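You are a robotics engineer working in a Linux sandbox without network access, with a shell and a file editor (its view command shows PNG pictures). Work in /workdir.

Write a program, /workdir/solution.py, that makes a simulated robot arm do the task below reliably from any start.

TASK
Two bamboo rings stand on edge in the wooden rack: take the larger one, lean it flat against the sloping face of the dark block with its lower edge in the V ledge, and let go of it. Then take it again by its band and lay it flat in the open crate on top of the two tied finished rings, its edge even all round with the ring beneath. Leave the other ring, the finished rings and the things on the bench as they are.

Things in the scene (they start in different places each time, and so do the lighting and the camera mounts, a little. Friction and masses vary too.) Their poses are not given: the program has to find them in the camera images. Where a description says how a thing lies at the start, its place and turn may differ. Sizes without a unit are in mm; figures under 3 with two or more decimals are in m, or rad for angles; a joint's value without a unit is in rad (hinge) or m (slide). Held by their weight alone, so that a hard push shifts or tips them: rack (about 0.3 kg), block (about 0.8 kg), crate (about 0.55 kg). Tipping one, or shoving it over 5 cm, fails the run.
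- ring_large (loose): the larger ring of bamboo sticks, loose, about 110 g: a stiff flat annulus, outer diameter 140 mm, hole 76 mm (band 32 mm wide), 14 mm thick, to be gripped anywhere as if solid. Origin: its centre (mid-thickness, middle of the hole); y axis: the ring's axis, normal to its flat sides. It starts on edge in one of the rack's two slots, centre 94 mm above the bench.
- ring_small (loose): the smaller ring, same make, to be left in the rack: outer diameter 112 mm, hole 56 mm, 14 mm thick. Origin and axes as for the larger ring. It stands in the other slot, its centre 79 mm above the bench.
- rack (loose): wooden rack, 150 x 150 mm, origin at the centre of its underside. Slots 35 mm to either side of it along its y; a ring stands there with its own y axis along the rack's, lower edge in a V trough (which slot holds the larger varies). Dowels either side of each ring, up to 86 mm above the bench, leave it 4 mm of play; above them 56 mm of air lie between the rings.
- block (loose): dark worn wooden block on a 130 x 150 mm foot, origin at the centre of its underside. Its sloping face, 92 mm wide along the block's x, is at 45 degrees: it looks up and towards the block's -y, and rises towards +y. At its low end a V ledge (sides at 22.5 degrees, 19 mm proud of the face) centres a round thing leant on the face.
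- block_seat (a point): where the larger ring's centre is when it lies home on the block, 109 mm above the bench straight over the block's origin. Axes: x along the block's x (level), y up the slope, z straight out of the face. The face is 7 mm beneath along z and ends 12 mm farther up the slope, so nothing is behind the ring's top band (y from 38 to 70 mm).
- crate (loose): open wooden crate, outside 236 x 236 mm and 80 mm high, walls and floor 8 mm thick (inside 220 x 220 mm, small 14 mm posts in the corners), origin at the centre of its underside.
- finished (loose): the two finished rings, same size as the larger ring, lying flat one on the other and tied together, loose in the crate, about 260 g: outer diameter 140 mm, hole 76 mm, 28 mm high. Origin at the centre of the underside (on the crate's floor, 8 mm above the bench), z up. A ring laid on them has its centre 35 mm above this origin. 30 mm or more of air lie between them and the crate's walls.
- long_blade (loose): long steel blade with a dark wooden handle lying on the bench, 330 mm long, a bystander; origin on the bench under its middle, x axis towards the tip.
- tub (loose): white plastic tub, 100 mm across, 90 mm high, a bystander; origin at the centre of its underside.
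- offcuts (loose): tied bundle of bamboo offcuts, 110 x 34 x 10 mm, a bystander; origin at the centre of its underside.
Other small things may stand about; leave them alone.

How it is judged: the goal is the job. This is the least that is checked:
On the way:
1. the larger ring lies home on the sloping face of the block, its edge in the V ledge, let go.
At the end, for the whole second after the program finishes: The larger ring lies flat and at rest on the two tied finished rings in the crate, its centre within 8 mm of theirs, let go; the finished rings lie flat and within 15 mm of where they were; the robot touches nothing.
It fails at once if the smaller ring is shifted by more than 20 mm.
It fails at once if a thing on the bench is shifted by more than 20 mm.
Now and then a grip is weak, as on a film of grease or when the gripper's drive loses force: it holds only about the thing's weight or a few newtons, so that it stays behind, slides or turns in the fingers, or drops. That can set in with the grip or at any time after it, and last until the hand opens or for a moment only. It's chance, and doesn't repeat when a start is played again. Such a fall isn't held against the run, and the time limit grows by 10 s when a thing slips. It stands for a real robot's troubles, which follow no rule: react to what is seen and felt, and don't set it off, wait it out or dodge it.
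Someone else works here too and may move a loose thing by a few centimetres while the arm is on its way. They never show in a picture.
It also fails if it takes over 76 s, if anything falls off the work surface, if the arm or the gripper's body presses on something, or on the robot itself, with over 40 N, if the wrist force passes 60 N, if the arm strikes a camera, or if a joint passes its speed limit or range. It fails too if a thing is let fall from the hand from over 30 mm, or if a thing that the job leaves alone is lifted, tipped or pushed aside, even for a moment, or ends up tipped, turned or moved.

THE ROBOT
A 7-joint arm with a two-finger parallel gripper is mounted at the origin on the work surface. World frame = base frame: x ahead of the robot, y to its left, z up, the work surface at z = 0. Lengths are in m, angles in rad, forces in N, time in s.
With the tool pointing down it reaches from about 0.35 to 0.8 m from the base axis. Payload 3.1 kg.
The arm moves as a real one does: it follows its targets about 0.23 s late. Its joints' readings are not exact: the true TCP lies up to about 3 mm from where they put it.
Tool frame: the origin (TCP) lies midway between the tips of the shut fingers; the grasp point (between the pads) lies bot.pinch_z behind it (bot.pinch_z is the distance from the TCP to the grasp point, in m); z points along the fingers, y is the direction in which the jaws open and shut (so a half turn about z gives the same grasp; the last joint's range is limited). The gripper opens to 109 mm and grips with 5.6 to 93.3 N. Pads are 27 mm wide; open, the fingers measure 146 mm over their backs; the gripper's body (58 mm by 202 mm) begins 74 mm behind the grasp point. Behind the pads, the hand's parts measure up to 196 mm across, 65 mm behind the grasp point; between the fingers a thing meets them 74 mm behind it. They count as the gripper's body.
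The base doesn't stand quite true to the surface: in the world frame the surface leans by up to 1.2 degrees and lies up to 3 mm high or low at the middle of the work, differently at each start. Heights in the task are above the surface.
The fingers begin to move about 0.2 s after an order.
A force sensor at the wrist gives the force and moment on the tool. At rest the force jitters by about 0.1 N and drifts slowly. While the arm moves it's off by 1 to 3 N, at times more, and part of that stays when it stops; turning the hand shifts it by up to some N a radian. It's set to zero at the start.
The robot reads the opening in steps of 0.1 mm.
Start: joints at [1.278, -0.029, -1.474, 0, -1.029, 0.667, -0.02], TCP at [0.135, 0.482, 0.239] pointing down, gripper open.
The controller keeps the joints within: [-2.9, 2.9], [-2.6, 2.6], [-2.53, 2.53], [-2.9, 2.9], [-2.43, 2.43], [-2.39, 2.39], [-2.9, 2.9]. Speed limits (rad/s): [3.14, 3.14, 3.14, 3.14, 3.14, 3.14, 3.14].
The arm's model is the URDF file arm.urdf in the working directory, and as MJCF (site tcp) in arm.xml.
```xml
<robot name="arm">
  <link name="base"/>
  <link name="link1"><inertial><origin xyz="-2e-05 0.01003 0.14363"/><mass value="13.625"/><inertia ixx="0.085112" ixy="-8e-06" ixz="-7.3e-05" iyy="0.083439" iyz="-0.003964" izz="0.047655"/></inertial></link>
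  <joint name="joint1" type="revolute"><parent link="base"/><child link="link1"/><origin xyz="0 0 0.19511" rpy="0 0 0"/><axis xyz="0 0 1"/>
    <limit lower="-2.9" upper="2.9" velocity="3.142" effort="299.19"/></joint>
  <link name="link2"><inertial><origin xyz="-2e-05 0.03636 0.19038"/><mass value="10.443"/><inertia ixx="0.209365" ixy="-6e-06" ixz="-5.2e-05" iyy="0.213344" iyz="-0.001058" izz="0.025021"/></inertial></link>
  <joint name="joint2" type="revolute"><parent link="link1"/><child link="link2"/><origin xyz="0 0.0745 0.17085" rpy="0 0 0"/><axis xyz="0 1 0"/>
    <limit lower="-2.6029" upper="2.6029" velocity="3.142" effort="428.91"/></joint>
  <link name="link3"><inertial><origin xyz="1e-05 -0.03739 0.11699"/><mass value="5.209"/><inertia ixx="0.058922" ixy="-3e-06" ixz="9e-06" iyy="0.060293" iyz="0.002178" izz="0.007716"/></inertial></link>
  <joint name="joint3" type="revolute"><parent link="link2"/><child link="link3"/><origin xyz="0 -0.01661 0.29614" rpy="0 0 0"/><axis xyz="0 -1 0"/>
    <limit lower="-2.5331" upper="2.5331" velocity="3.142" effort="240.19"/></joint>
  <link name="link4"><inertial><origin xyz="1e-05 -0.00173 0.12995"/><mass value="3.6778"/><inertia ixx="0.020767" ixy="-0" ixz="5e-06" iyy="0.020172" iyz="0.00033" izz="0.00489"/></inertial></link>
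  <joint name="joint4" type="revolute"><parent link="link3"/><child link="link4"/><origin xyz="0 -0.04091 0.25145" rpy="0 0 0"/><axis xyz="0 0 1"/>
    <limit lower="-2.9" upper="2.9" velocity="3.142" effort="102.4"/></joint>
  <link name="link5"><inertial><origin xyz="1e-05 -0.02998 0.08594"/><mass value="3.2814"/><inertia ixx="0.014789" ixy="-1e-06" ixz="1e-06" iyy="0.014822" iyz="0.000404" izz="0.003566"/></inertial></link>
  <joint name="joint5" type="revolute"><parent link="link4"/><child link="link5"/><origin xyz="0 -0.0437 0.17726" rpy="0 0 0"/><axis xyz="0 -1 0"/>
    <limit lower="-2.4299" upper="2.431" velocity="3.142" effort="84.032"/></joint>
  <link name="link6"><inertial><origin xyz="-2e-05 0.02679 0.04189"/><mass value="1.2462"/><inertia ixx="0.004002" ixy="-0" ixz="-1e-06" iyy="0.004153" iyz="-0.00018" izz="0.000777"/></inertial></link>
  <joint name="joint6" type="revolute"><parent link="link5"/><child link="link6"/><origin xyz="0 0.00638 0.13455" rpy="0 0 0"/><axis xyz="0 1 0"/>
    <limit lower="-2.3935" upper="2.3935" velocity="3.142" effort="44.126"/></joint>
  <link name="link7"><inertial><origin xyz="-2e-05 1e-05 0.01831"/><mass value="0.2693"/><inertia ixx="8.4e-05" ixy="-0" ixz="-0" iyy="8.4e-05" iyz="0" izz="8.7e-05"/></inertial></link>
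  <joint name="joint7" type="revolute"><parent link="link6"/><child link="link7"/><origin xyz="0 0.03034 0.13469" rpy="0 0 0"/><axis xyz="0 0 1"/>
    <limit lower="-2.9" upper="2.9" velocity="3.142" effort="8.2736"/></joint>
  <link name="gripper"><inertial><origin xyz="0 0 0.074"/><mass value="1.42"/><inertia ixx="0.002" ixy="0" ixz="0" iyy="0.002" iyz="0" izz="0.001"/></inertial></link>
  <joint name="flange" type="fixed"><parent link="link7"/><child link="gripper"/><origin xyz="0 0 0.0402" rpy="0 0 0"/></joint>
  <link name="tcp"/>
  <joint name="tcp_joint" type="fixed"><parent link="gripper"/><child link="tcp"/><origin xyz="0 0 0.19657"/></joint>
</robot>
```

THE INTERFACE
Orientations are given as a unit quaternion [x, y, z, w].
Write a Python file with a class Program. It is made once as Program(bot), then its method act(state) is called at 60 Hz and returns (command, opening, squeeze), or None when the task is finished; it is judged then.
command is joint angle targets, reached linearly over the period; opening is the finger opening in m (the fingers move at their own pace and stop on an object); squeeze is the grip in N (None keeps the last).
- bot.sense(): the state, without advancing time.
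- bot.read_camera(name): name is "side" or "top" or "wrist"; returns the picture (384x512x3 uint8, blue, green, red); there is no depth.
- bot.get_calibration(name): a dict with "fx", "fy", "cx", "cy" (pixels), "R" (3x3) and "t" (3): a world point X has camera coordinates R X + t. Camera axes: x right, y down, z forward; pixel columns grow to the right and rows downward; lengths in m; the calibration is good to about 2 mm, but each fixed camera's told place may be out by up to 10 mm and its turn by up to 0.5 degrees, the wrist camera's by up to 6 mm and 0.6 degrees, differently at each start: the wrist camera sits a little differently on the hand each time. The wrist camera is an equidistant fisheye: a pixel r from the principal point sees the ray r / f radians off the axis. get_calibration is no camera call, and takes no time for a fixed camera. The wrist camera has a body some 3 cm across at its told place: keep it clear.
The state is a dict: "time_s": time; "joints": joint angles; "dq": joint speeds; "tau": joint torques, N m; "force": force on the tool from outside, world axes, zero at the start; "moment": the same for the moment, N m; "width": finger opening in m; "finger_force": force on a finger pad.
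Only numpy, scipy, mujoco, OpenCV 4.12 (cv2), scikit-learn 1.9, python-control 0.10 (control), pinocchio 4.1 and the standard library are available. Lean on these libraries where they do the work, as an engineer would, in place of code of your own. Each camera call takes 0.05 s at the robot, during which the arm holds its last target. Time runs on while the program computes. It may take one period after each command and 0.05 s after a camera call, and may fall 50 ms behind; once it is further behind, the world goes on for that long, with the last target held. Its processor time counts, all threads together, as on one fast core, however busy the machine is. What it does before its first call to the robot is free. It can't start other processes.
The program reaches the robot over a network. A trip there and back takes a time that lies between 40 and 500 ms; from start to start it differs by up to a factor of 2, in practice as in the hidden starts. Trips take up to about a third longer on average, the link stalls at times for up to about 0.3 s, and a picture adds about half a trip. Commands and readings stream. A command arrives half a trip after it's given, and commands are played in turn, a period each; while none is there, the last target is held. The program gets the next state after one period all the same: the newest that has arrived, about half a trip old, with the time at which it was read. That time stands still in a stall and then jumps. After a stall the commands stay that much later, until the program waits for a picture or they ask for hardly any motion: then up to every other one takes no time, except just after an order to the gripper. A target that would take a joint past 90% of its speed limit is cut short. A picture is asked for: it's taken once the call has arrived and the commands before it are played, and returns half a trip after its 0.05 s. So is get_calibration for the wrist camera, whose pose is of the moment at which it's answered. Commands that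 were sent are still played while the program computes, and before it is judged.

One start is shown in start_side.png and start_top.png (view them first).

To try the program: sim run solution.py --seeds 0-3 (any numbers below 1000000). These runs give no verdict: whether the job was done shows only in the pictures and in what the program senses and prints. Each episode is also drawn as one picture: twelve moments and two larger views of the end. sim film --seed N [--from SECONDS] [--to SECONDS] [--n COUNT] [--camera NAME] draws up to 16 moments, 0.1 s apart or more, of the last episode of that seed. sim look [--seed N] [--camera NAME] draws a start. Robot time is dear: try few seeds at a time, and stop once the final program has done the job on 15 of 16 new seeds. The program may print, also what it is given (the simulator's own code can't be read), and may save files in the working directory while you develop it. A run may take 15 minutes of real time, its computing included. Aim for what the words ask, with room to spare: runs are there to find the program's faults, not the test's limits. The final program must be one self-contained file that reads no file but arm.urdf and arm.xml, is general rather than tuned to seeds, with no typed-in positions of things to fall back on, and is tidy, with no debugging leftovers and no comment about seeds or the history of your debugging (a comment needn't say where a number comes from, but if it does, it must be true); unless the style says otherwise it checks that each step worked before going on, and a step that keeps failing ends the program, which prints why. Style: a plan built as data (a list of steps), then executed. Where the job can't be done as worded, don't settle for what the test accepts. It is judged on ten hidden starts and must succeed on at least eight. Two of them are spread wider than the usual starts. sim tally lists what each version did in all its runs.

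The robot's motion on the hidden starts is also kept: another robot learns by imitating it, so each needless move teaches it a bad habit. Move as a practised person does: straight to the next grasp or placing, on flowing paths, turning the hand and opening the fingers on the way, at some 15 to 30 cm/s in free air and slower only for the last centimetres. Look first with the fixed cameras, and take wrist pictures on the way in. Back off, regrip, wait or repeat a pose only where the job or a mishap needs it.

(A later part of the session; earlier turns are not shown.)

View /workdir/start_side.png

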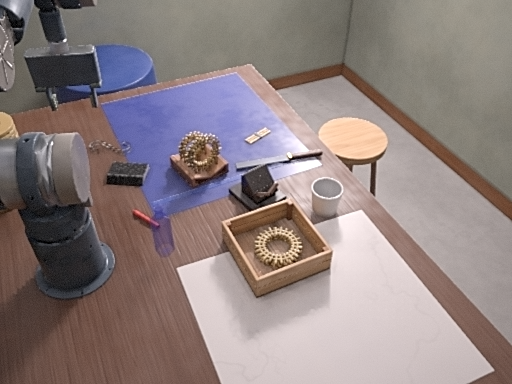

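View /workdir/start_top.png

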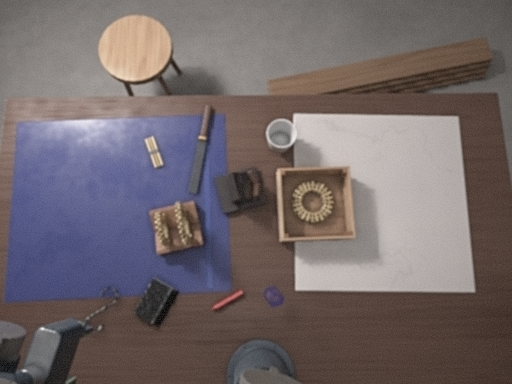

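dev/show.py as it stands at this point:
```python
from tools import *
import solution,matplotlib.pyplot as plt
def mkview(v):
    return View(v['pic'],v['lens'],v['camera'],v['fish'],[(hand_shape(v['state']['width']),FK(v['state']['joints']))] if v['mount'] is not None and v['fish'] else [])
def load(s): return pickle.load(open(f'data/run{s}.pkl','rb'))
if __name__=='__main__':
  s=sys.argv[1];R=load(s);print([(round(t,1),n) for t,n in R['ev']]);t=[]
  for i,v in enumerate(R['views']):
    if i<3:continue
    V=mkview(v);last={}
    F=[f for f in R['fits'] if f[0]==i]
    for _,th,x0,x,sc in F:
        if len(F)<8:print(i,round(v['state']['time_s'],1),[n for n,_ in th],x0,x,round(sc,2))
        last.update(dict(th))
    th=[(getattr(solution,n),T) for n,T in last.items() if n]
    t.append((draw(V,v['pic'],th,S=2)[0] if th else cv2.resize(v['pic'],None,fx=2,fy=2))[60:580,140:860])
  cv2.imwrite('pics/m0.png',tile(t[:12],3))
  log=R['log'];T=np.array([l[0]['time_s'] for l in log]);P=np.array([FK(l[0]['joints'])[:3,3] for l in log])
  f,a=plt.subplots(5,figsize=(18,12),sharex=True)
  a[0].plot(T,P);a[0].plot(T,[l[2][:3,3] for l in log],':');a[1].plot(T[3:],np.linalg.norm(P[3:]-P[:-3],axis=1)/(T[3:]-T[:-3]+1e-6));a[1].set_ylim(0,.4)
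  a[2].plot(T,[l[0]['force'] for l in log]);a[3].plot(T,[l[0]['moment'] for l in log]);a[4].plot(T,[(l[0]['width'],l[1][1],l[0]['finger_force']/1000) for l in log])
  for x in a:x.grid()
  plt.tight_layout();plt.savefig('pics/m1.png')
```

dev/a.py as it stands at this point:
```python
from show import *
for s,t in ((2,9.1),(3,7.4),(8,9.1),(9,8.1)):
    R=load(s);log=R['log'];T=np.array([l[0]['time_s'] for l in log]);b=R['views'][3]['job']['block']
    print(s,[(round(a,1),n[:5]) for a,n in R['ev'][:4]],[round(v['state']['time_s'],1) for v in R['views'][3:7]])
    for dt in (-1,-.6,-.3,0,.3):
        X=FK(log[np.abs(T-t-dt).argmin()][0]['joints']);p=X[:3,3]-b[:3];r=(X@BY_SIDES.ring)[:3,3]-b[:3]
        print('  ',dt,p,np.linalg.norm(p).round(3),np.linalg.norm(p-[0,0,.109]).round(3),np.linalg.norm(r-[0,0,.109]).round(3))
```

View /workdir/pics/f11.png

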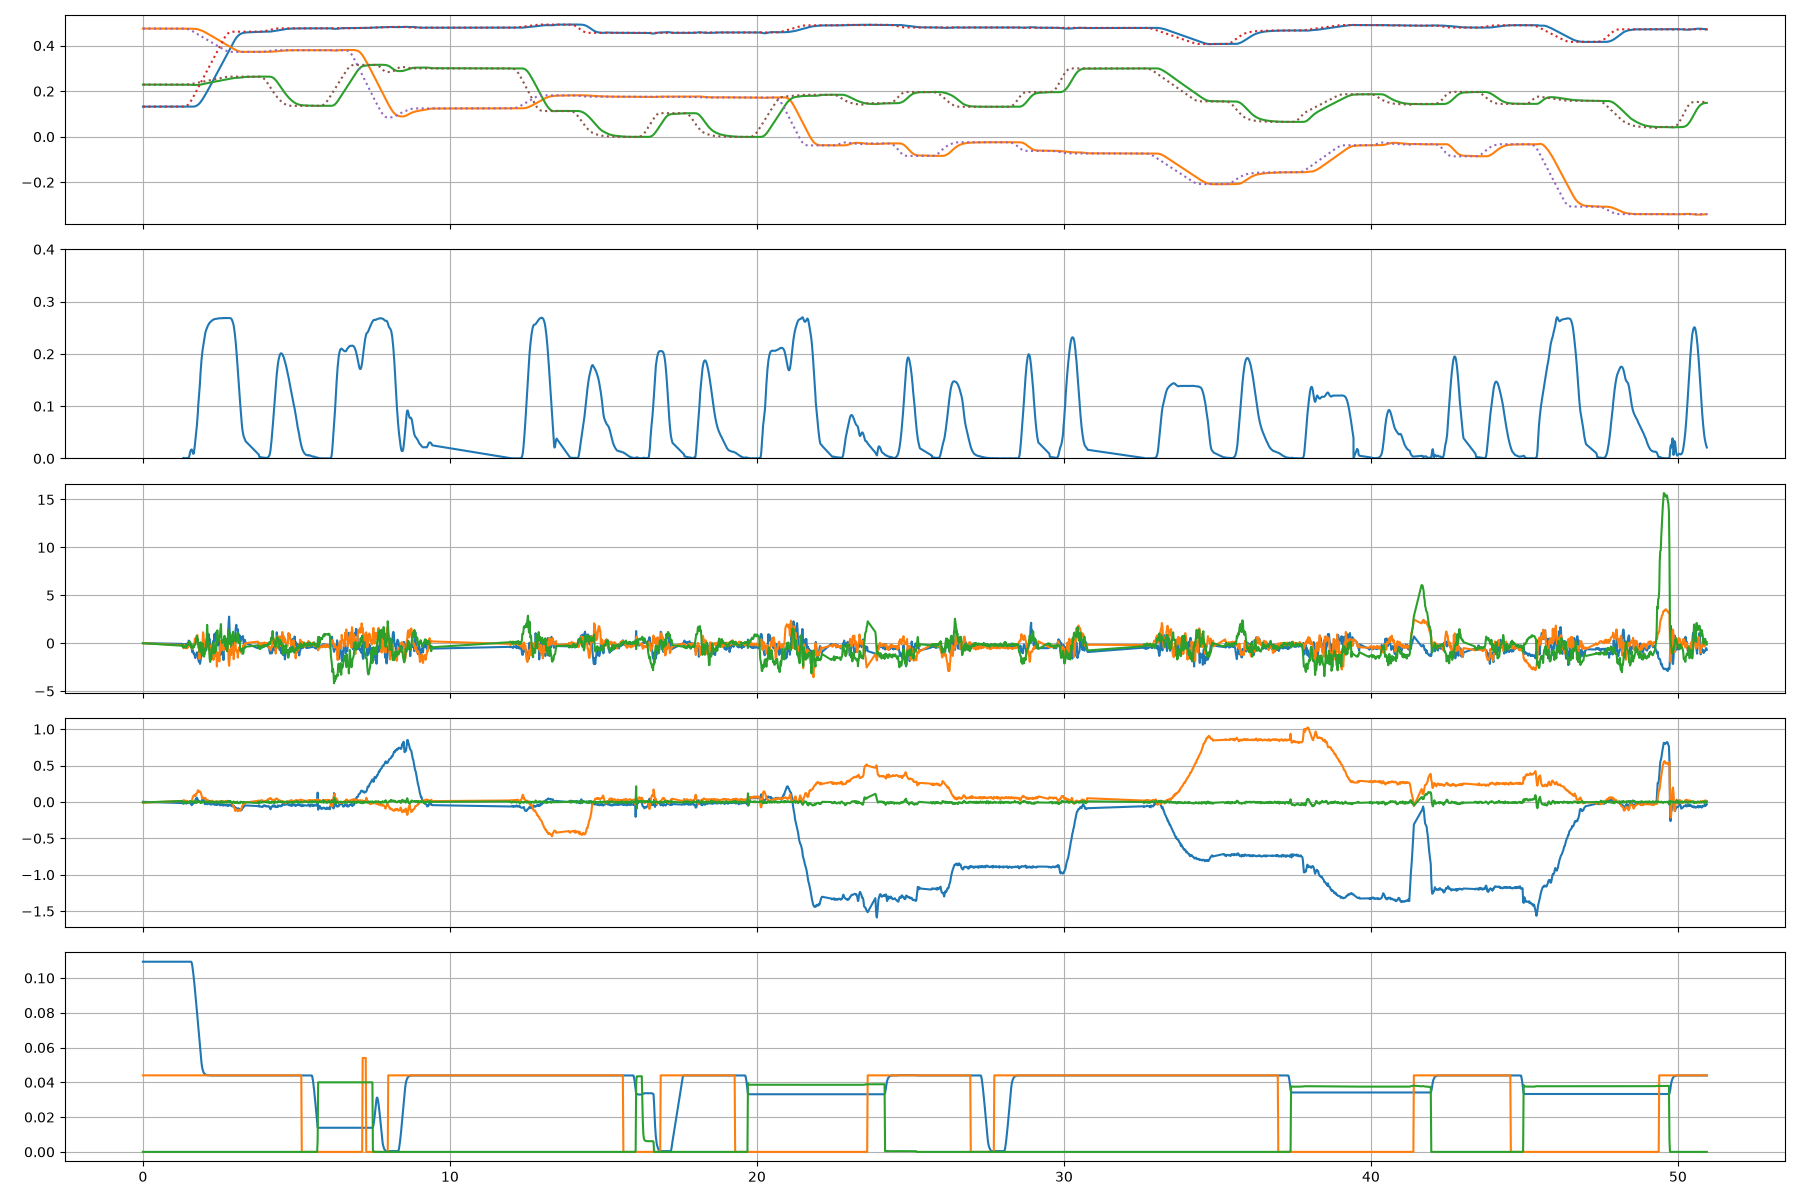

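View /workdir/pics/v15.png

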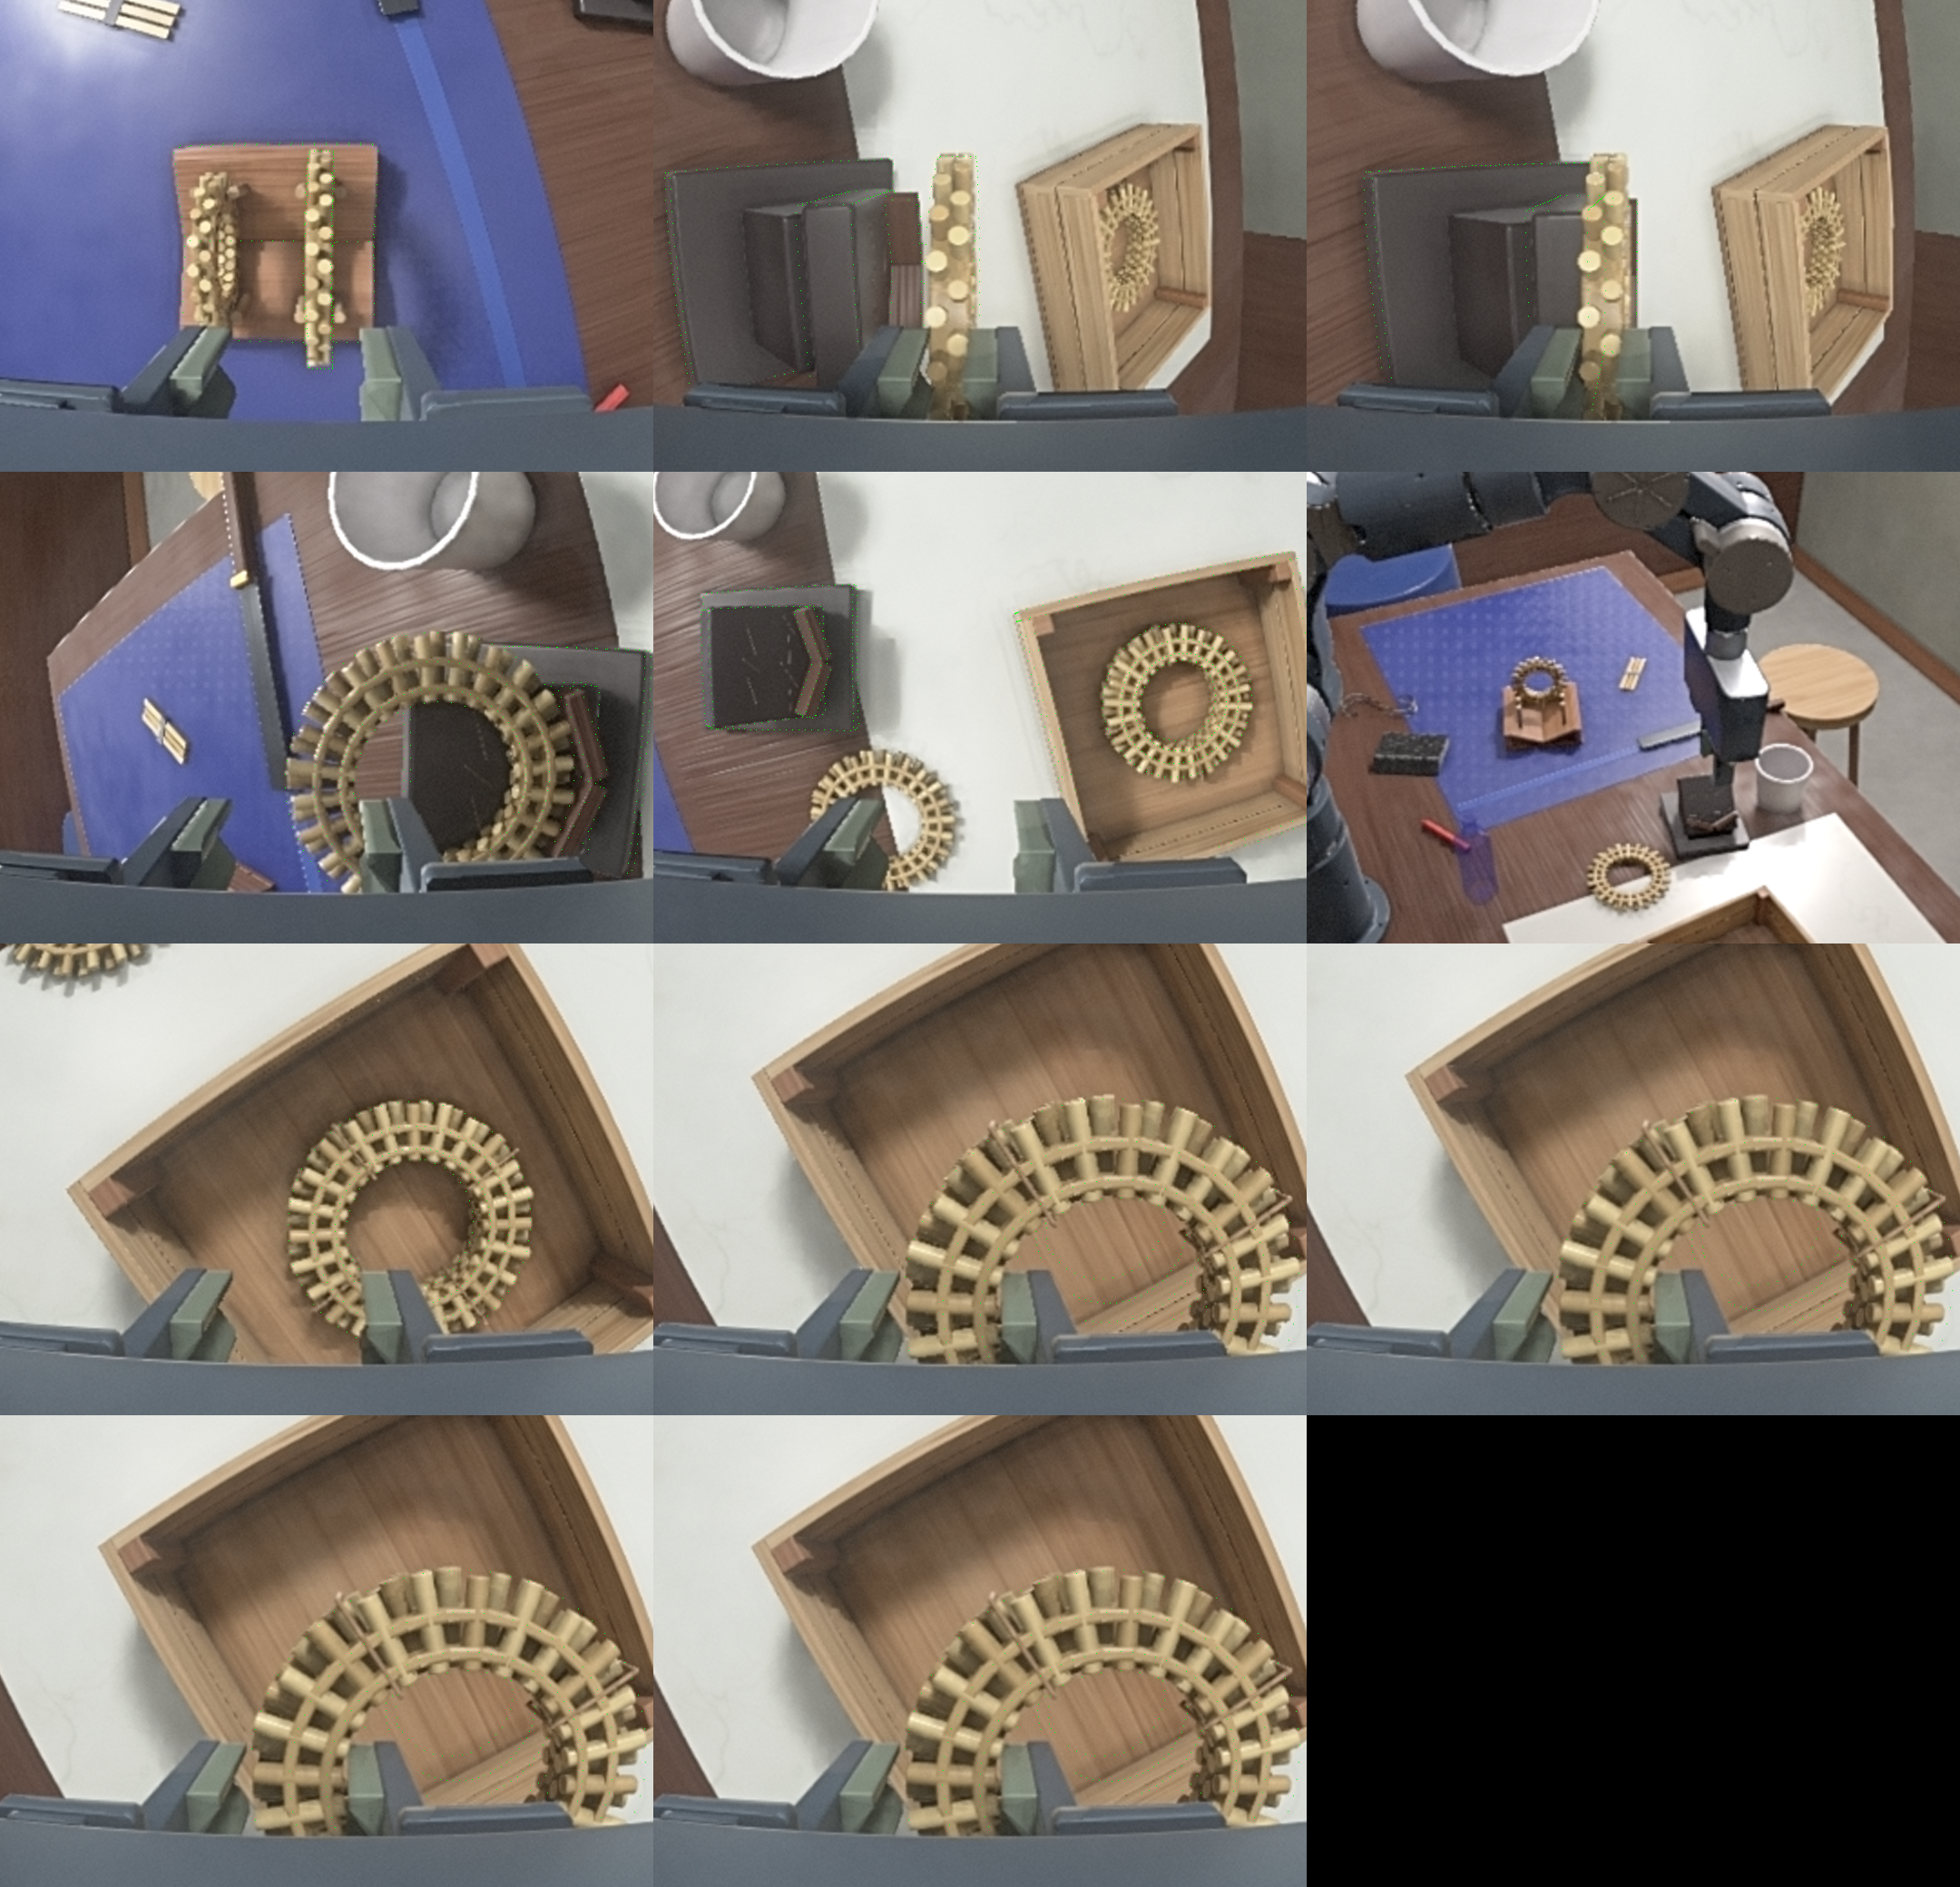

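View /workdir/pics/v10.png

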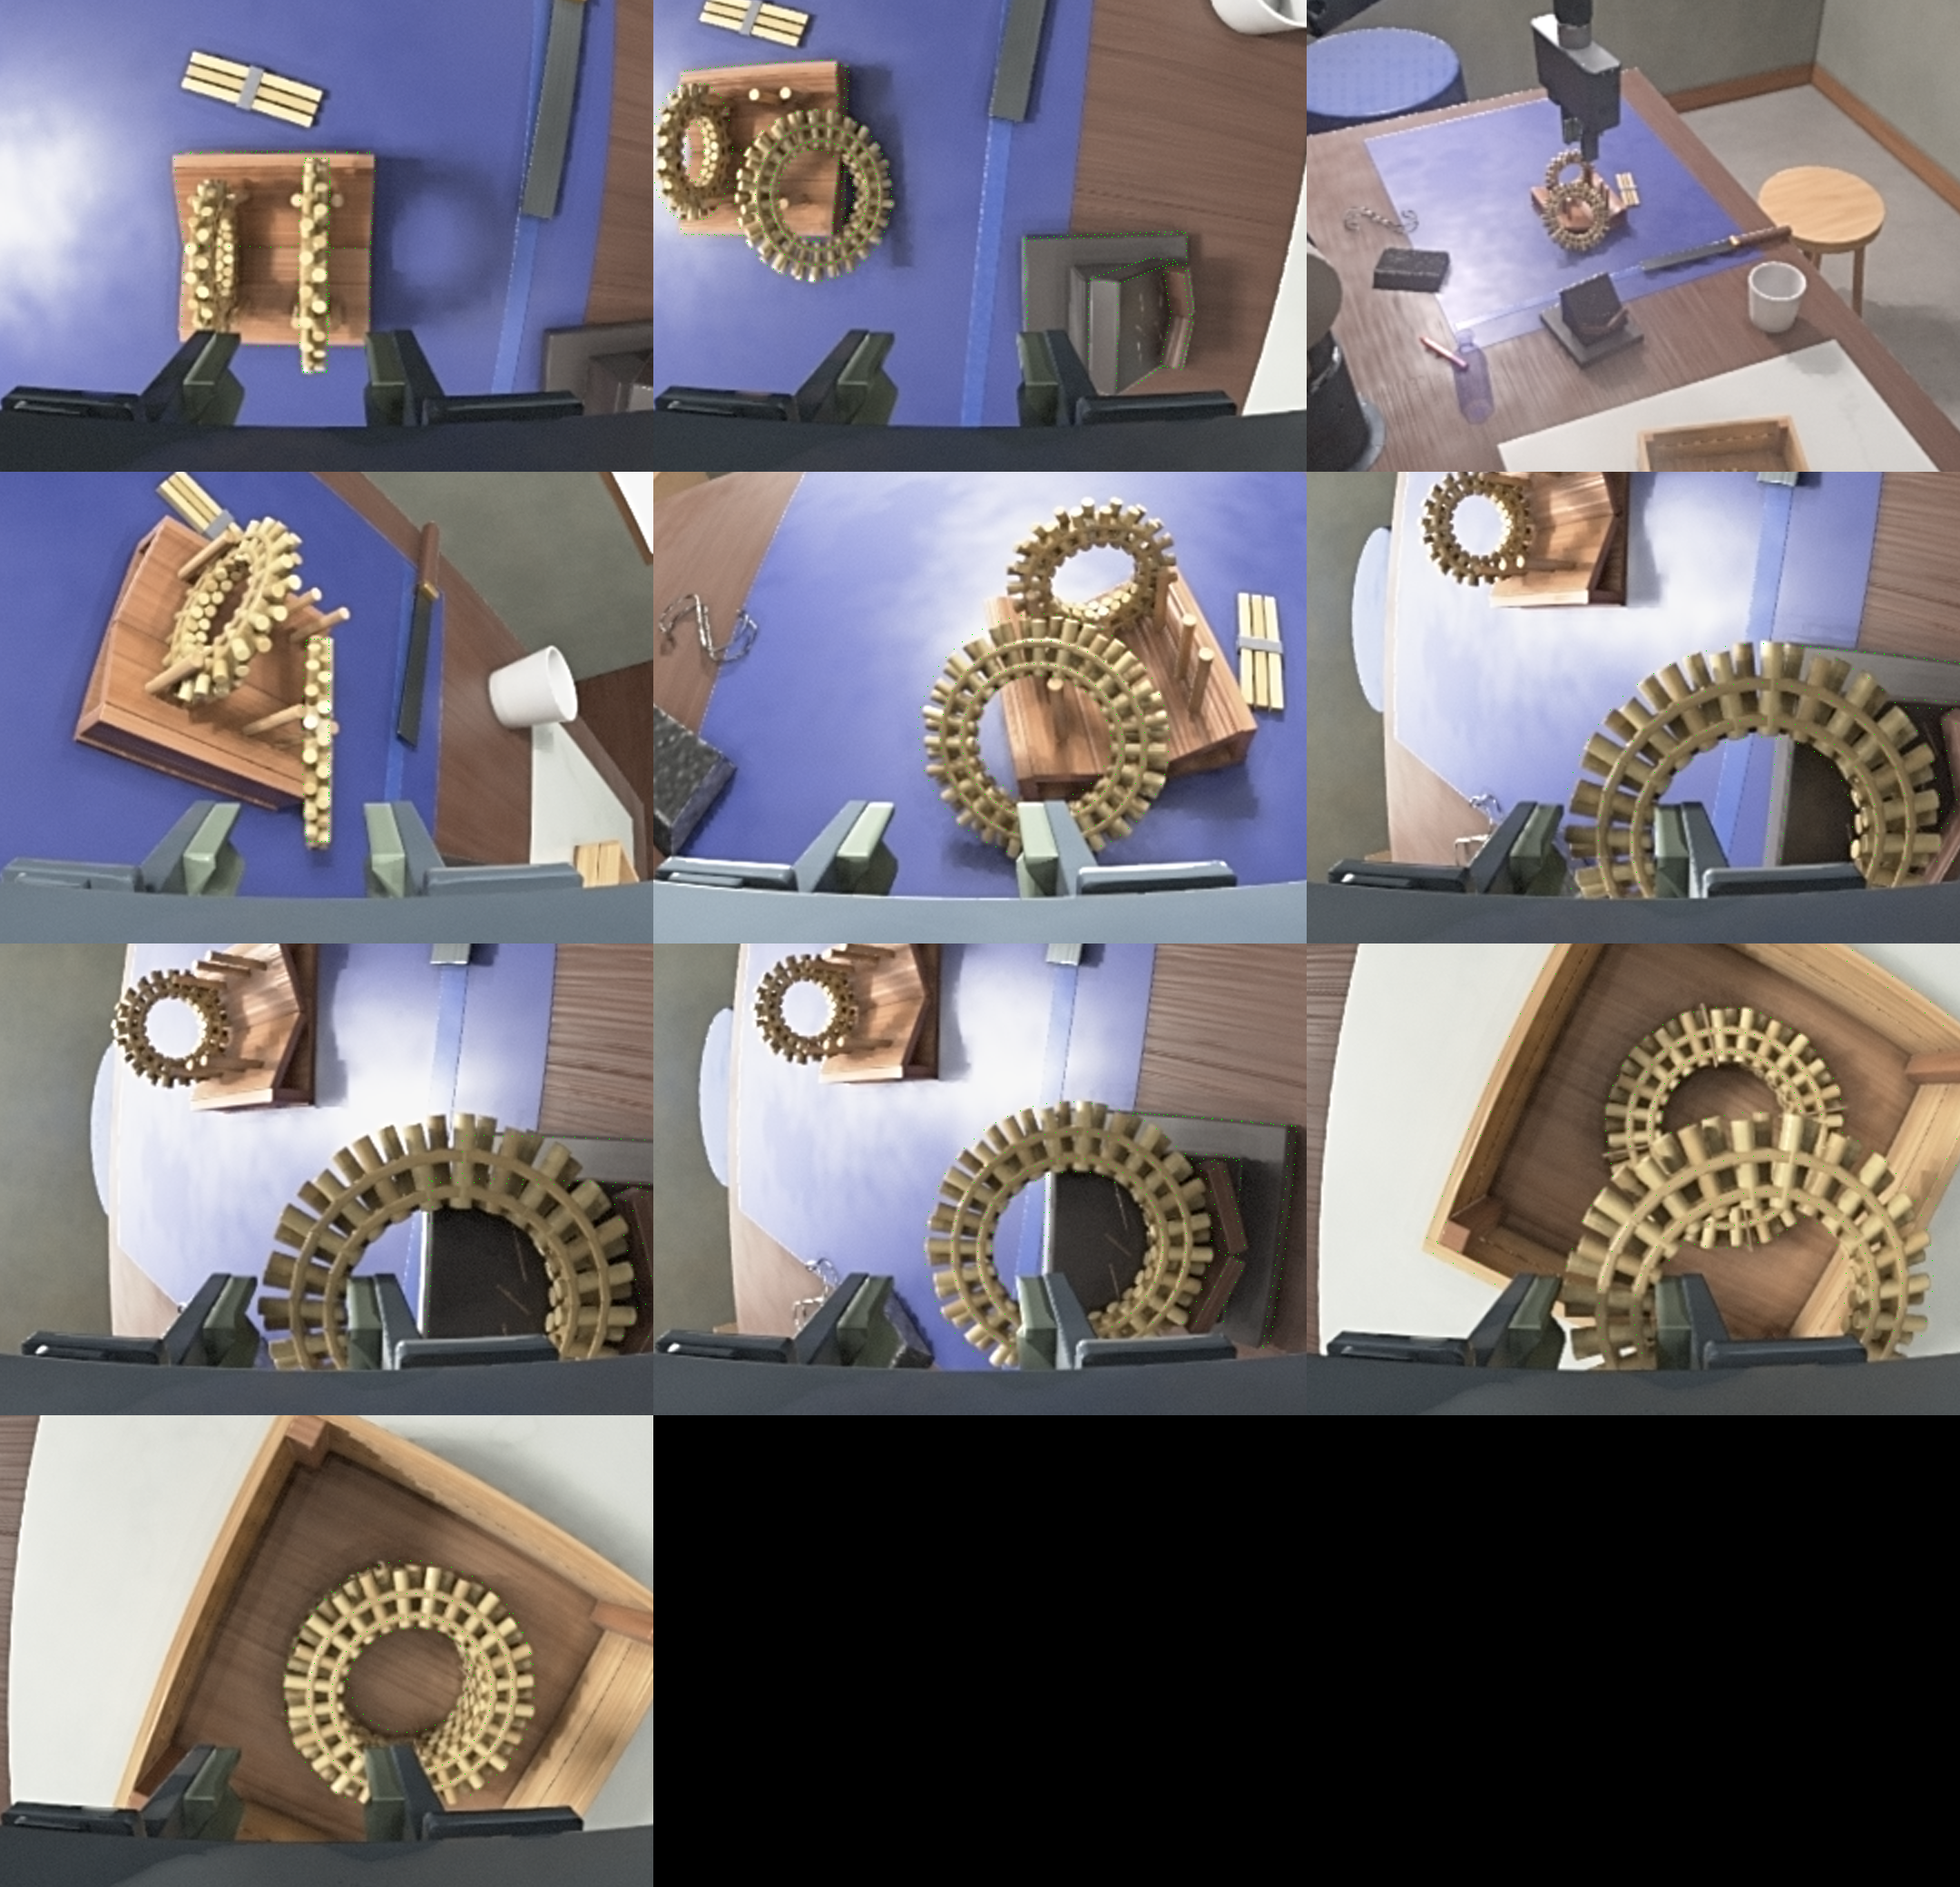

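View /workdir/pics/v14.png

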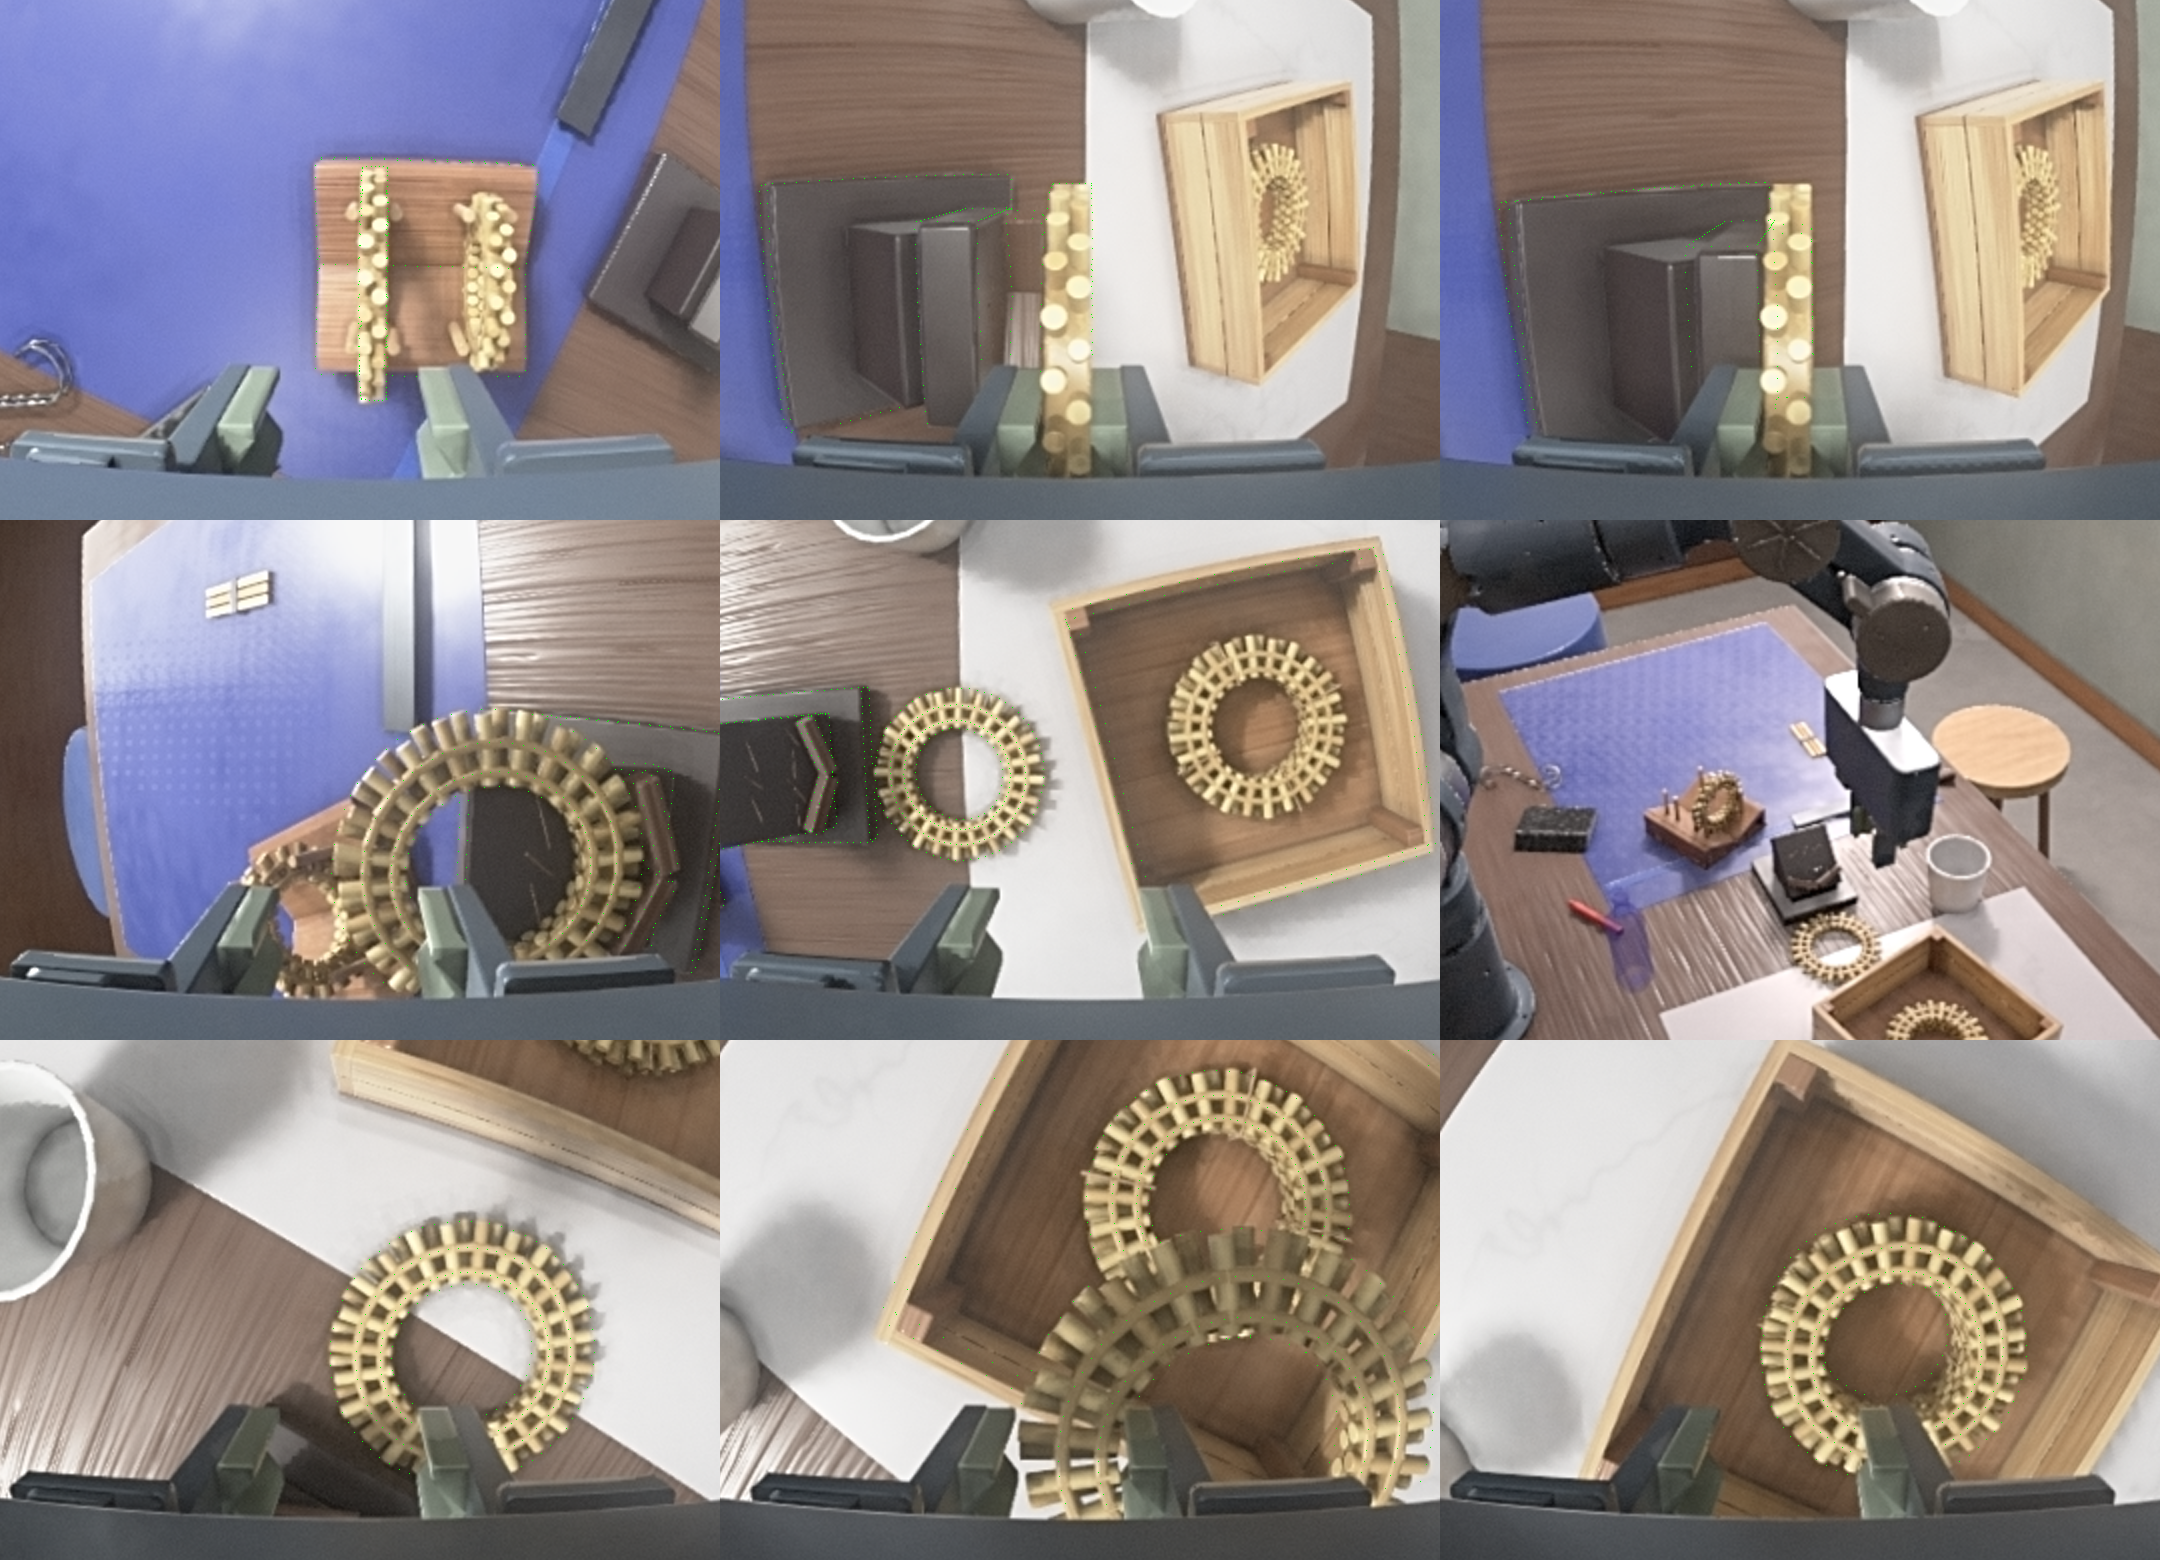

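```bash
cd /workdir; tail -12 data/show14.txt; cat > dev/a.py <<'E'
from show import *
R=load(14);log=R['log'];t1=[t for t,n in R['ev'] if n.startswith('check that it lies even')][0]
for st,r,g in log[::2]:
    if t1-1.2<st['time_s']<t1: print(round(st['time_s'],2),FK(st['joints'])[:3,3],g[2,3].round(4),st['force'].round(1),st['moment'].round(2),np.abs(st['dq']).max().round(2),round(st['width'],4),round(st['finger_force']))
E
python dev/a.py
```

```text
9 21.9 ['LARGE', 'LARGE_HOOPS'] [0. 0. 0. 0. 0.] [-0.0011  0.0011 -0.0042  0.0062 -0.0026] 0.61
9 21.9 ['LARGE', 'LARGE_HOOPS'] [0. 0. 0. 0. 0.] [ 0.0003 -0.0001  0.0011  0.0066 -0.01  ] 0.46
10 26.2 ['LARGE', 'LARGE_HOOPS'] [0. 0. 0. 0. 0.] [-0.0014  0.0015  0.0006  0.0206 -0.0013] 0.4
10 26.2 ['FINISHED', 'FINISHED_HOOPS'] [ 0.5765 -0.349   0.    ] [ 0.5788 -0.3794  0.0027] 0.52
10 26.2 ['CRATE'] [ 0.572  -0.3583 -0.0031 -1.3483] [ 0.5805 -0.3763  0.0027 -1.3727] 0.37
11 29.6 ['LARGE', 'LARGE_HOOPS'] [0. 0. 0. 0. 0.] [-0.0004  0.0005  0.0044  0.0124 -0.0136] 0.59
11 29.6 ['FINISHED', 'FINISHED_HOOPS'] [ 0.6028 -0.3794  0.0027] [ 0.5822 -0.3784  0.0028] 0.21
11 29.6 ['FINISHED', 'FINISHED_HOOPS'] [ 0.5908 -0.3586  0.0027] [ 0.5815 -0.3757  0.0028] 0.24
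11 29.6 ['FINISHED', 'FINISHED_HOOPS'] [ 0.5668 -0.3586  0.0027] [ 0.5774 -0.3719  0.0028] 0.17
11 29.6 ['FINISHED', 'FINISHED_HOOPS'] [ 0.5548 -0.3794  0.0027] [ 0.575  -0.3853  0.0027] 0.08
11 29.6 ['FINISHED', 'FINISHED_HOOPS'] [ 0.5668 -0.4001  0.0027] [ 0.5766 -0.3852  0.0027] 0.1
11 29.6 ['FINISHED', 'FINISHED_HOOPS'] [ 0.5908 -0.4001  0.0027] [ 0.5818 -0.38    0.0028] 0.22
27.02 [ 0.602  -0.3083  0.1297] 0.0919 [-0.7 -0.2 -1.8] [ 0.   -0.05 -0.01] 0.45 0.0327 40
27.05 [ 0.6039 -0.3125  0.1259] 0.0876 [ 0.7 -0.5 -2.4] [ 0.01 -0.05 -0.  ] 0.45 0.0326 40
27.07 [ 0.6053 -0.3157  0.1231] 0.0833 [ 0.4  1.1 -1.9] [-0.02 -0.07 -0.  ] 0.45 0.0326 40
27.12 [ 0.6078 -0.3211  0.1183] 0.079 [ 0.6 -0.6 -0.9] [-0.03 -0.08  0.02] 0.45 0.0326 40
27.14 [ 0.6092 -0.3242  0.1153] 0.0749 [ 0.  -0.3 -1.2] [-0.05 -0.1  -0.01] 0.44 0.0326 40
27.18 [ 0.611  -0.3281  0.1113] 0.0711 [ 0.7 -0.8 -1.6] [-0.08 -0.1   0.  ] 0.42 0.0326 40
27.22 [ 0.6129 -0.3325  0.1062] 0.0676 [ 0.4 -0.4 -2. ] [-0.06 -0.12 -0.01] 0.39 0.0326 40
27.24 [ 0.6139 -0.3349  0.103 ] 0.0645 [ 0.5 -1.1 -1.8] [-0.09 -0.12  0.01] 0.36 0.0326 40
27.27 [ 0.615  -0.3376  0.0987] 0.0618 [ 0.5 -1.8 -1.4] [-0.1  -0.12 -0.  ] 0.32 0.0326 40
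27.32 [ 0.6161 -0.3403  0.0932] 0.0594 [ 1.9 -1.  -1.2] [-0.12 -0.16  0.  ] 0.28 0.0326 40
27.34 [ 0.6163 -0.3415  0.09  ] 0.0573 [ 2.1 -1.3 -1.4] [-0.12 -0.17  0.  ] 0.24 0.0326 40
27.38 [ 0.6163 -0.3425  0.0857] 0.0553 [ 1.1 -1.  -2.2] [-0.07 -0.07 -0.01] 0.2 0.0326 40
27.41 [ 0.6164 -0.3432  0.0817] 0.0535 [-0.6 -0.2 -2.5] [-0.02 -0.04 -0.  ] 0.17 0.0326 40
27.44 [ 0.6169 -0.3438  0.078 ] 0.0517 [-0.2 -0.3 -2.2] [-0.02 -0.05 -0.  ] 0.15 0.0326 40
27.48 [ 0.6176 -0.3445  0.0748] 0.05 [ 0.4 -0.  -2.6] [ 0.   -0.07 -0.  ] 0.12 0.0326 40
27.52 [ 0.6188 -0.3453  0.0715] 0.0484 [-0.3 -0.2 -2.3] [-0.01 -0.09 -0.01] 0.1 0.0326 40
27.54 [ 0.6194 -0.3457  0.0698] 0.0469 [ 0.4 -0.2 -1.8] [-0.02 -0.11  0.  ] 0.09 0.0326 40
27.57 [ 0.6201 -0.3462  0.0676] 0.0457 [ 1.  -0.3 -1.9] [-0.03 -0.11  0.01] 0.09 0.0326 40
27.62 [ 0.6206 -0.3466  0.0647] 0.0446 [ 1.2  0.2 -1.5] [-0.03 -0.12  0.01] 0.08 0.0326 40
27.64 [ 0.6207 -0.3467  0.063 ] 0.0437 [ 0.7 -0.2 -1.3] [-0.02 -0.11  0.01] 0.07 0.0326 40
27.68 [ 0.6206 -0.3467  0.0601] 0.0431 [-0.2  0.5 -1.2] [ 0.   -0.09 -0.  ] 0.07 0.0326 40
27.71 [ 0.6205 -0.3467  0.0583] 0.0425 [ 0.2 -0.3 -1.9] [ 0.01 -0.08 -0.  ] 0.07 0.0326 40
27.74 [ 0.6206 -0.3467  0.0563] 0.0421 [0.4 1.6 3.8] [-0.13  0.18 -0.04] 0.05 0.0326 40
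27.77 [ 0.6208 -0.3468  0.0549] 0.0551 [-0.2  1.7  5.4] [-0.31  0.46 -0.07] 0.04 0.0326 40
27.81 [ 0.6211 -0.347   0.0539] 0.0583 [-0.9  2.1  6.6] [-0.26  0.64 -0.16] 0.04 0.0327 40
27.84 [ 0.6213 -0.3472  0.0528] 0.0583 [-0.6  2.5  8.1] [-0.28  0.74 -0.2 ] 0.04 0.0327 41
27.88 [ 0.6215 -0.3474  0.0517] 0.0583 [0.2 2.9 7.6] [-0.17  0.68 -0.22] 0.04 0.0327 41
27.91 [ 0.6216 -0.3473  0.0504] 0.0583 [0.1 3.4 7.1] [-0.12  0.58 -0.2 ] 0.04 0.0327 41
27.94 [ 0.6215 -0.3471  0.0492] 0.0583 [-0.9  2.6 22.9] [-0.27  0.53 -0.19] 0.05 0.0327 41
27.98 [ 0.6215 -0.3472  0.0492] 0.0583 [-0.3  2.1  5. ] [ 0.11  0.31 -0.16] 0.05 0.0328 41
28.01 [ 0.6214 -0.3472  0.0492] 0.0583 [0.2 2.2 3.8] [ 0.1   0.21 -0.12] 0.02 0.0328 42
28.04 [ 0.6213 -0.3473  0.0492] 0.0583 [1.1 0.2 1. ] [-0.16  0.03 -0.04] 0.04 0.0328 42
28.07 [ 0.6209 -0.3472  0.0497] 0.0583 [ 0.8 -0.6 -1.8] [-0.16 -0.09  0.07] 0.04 0.0328 42
28.11 [ 0.6203 -0.3468  0.0507] 0.0583 [-0.1 -0.1 -2.2] [ 0.05 -0.09 -0.  ] 0.06 0.0328 41
28.15 [ 0.6198 -0.3466  0.0523] 0.0583 [-1.   0.3 -1.2] [-0.01  0.09 -0.  ] 0.05 0.035 0
```

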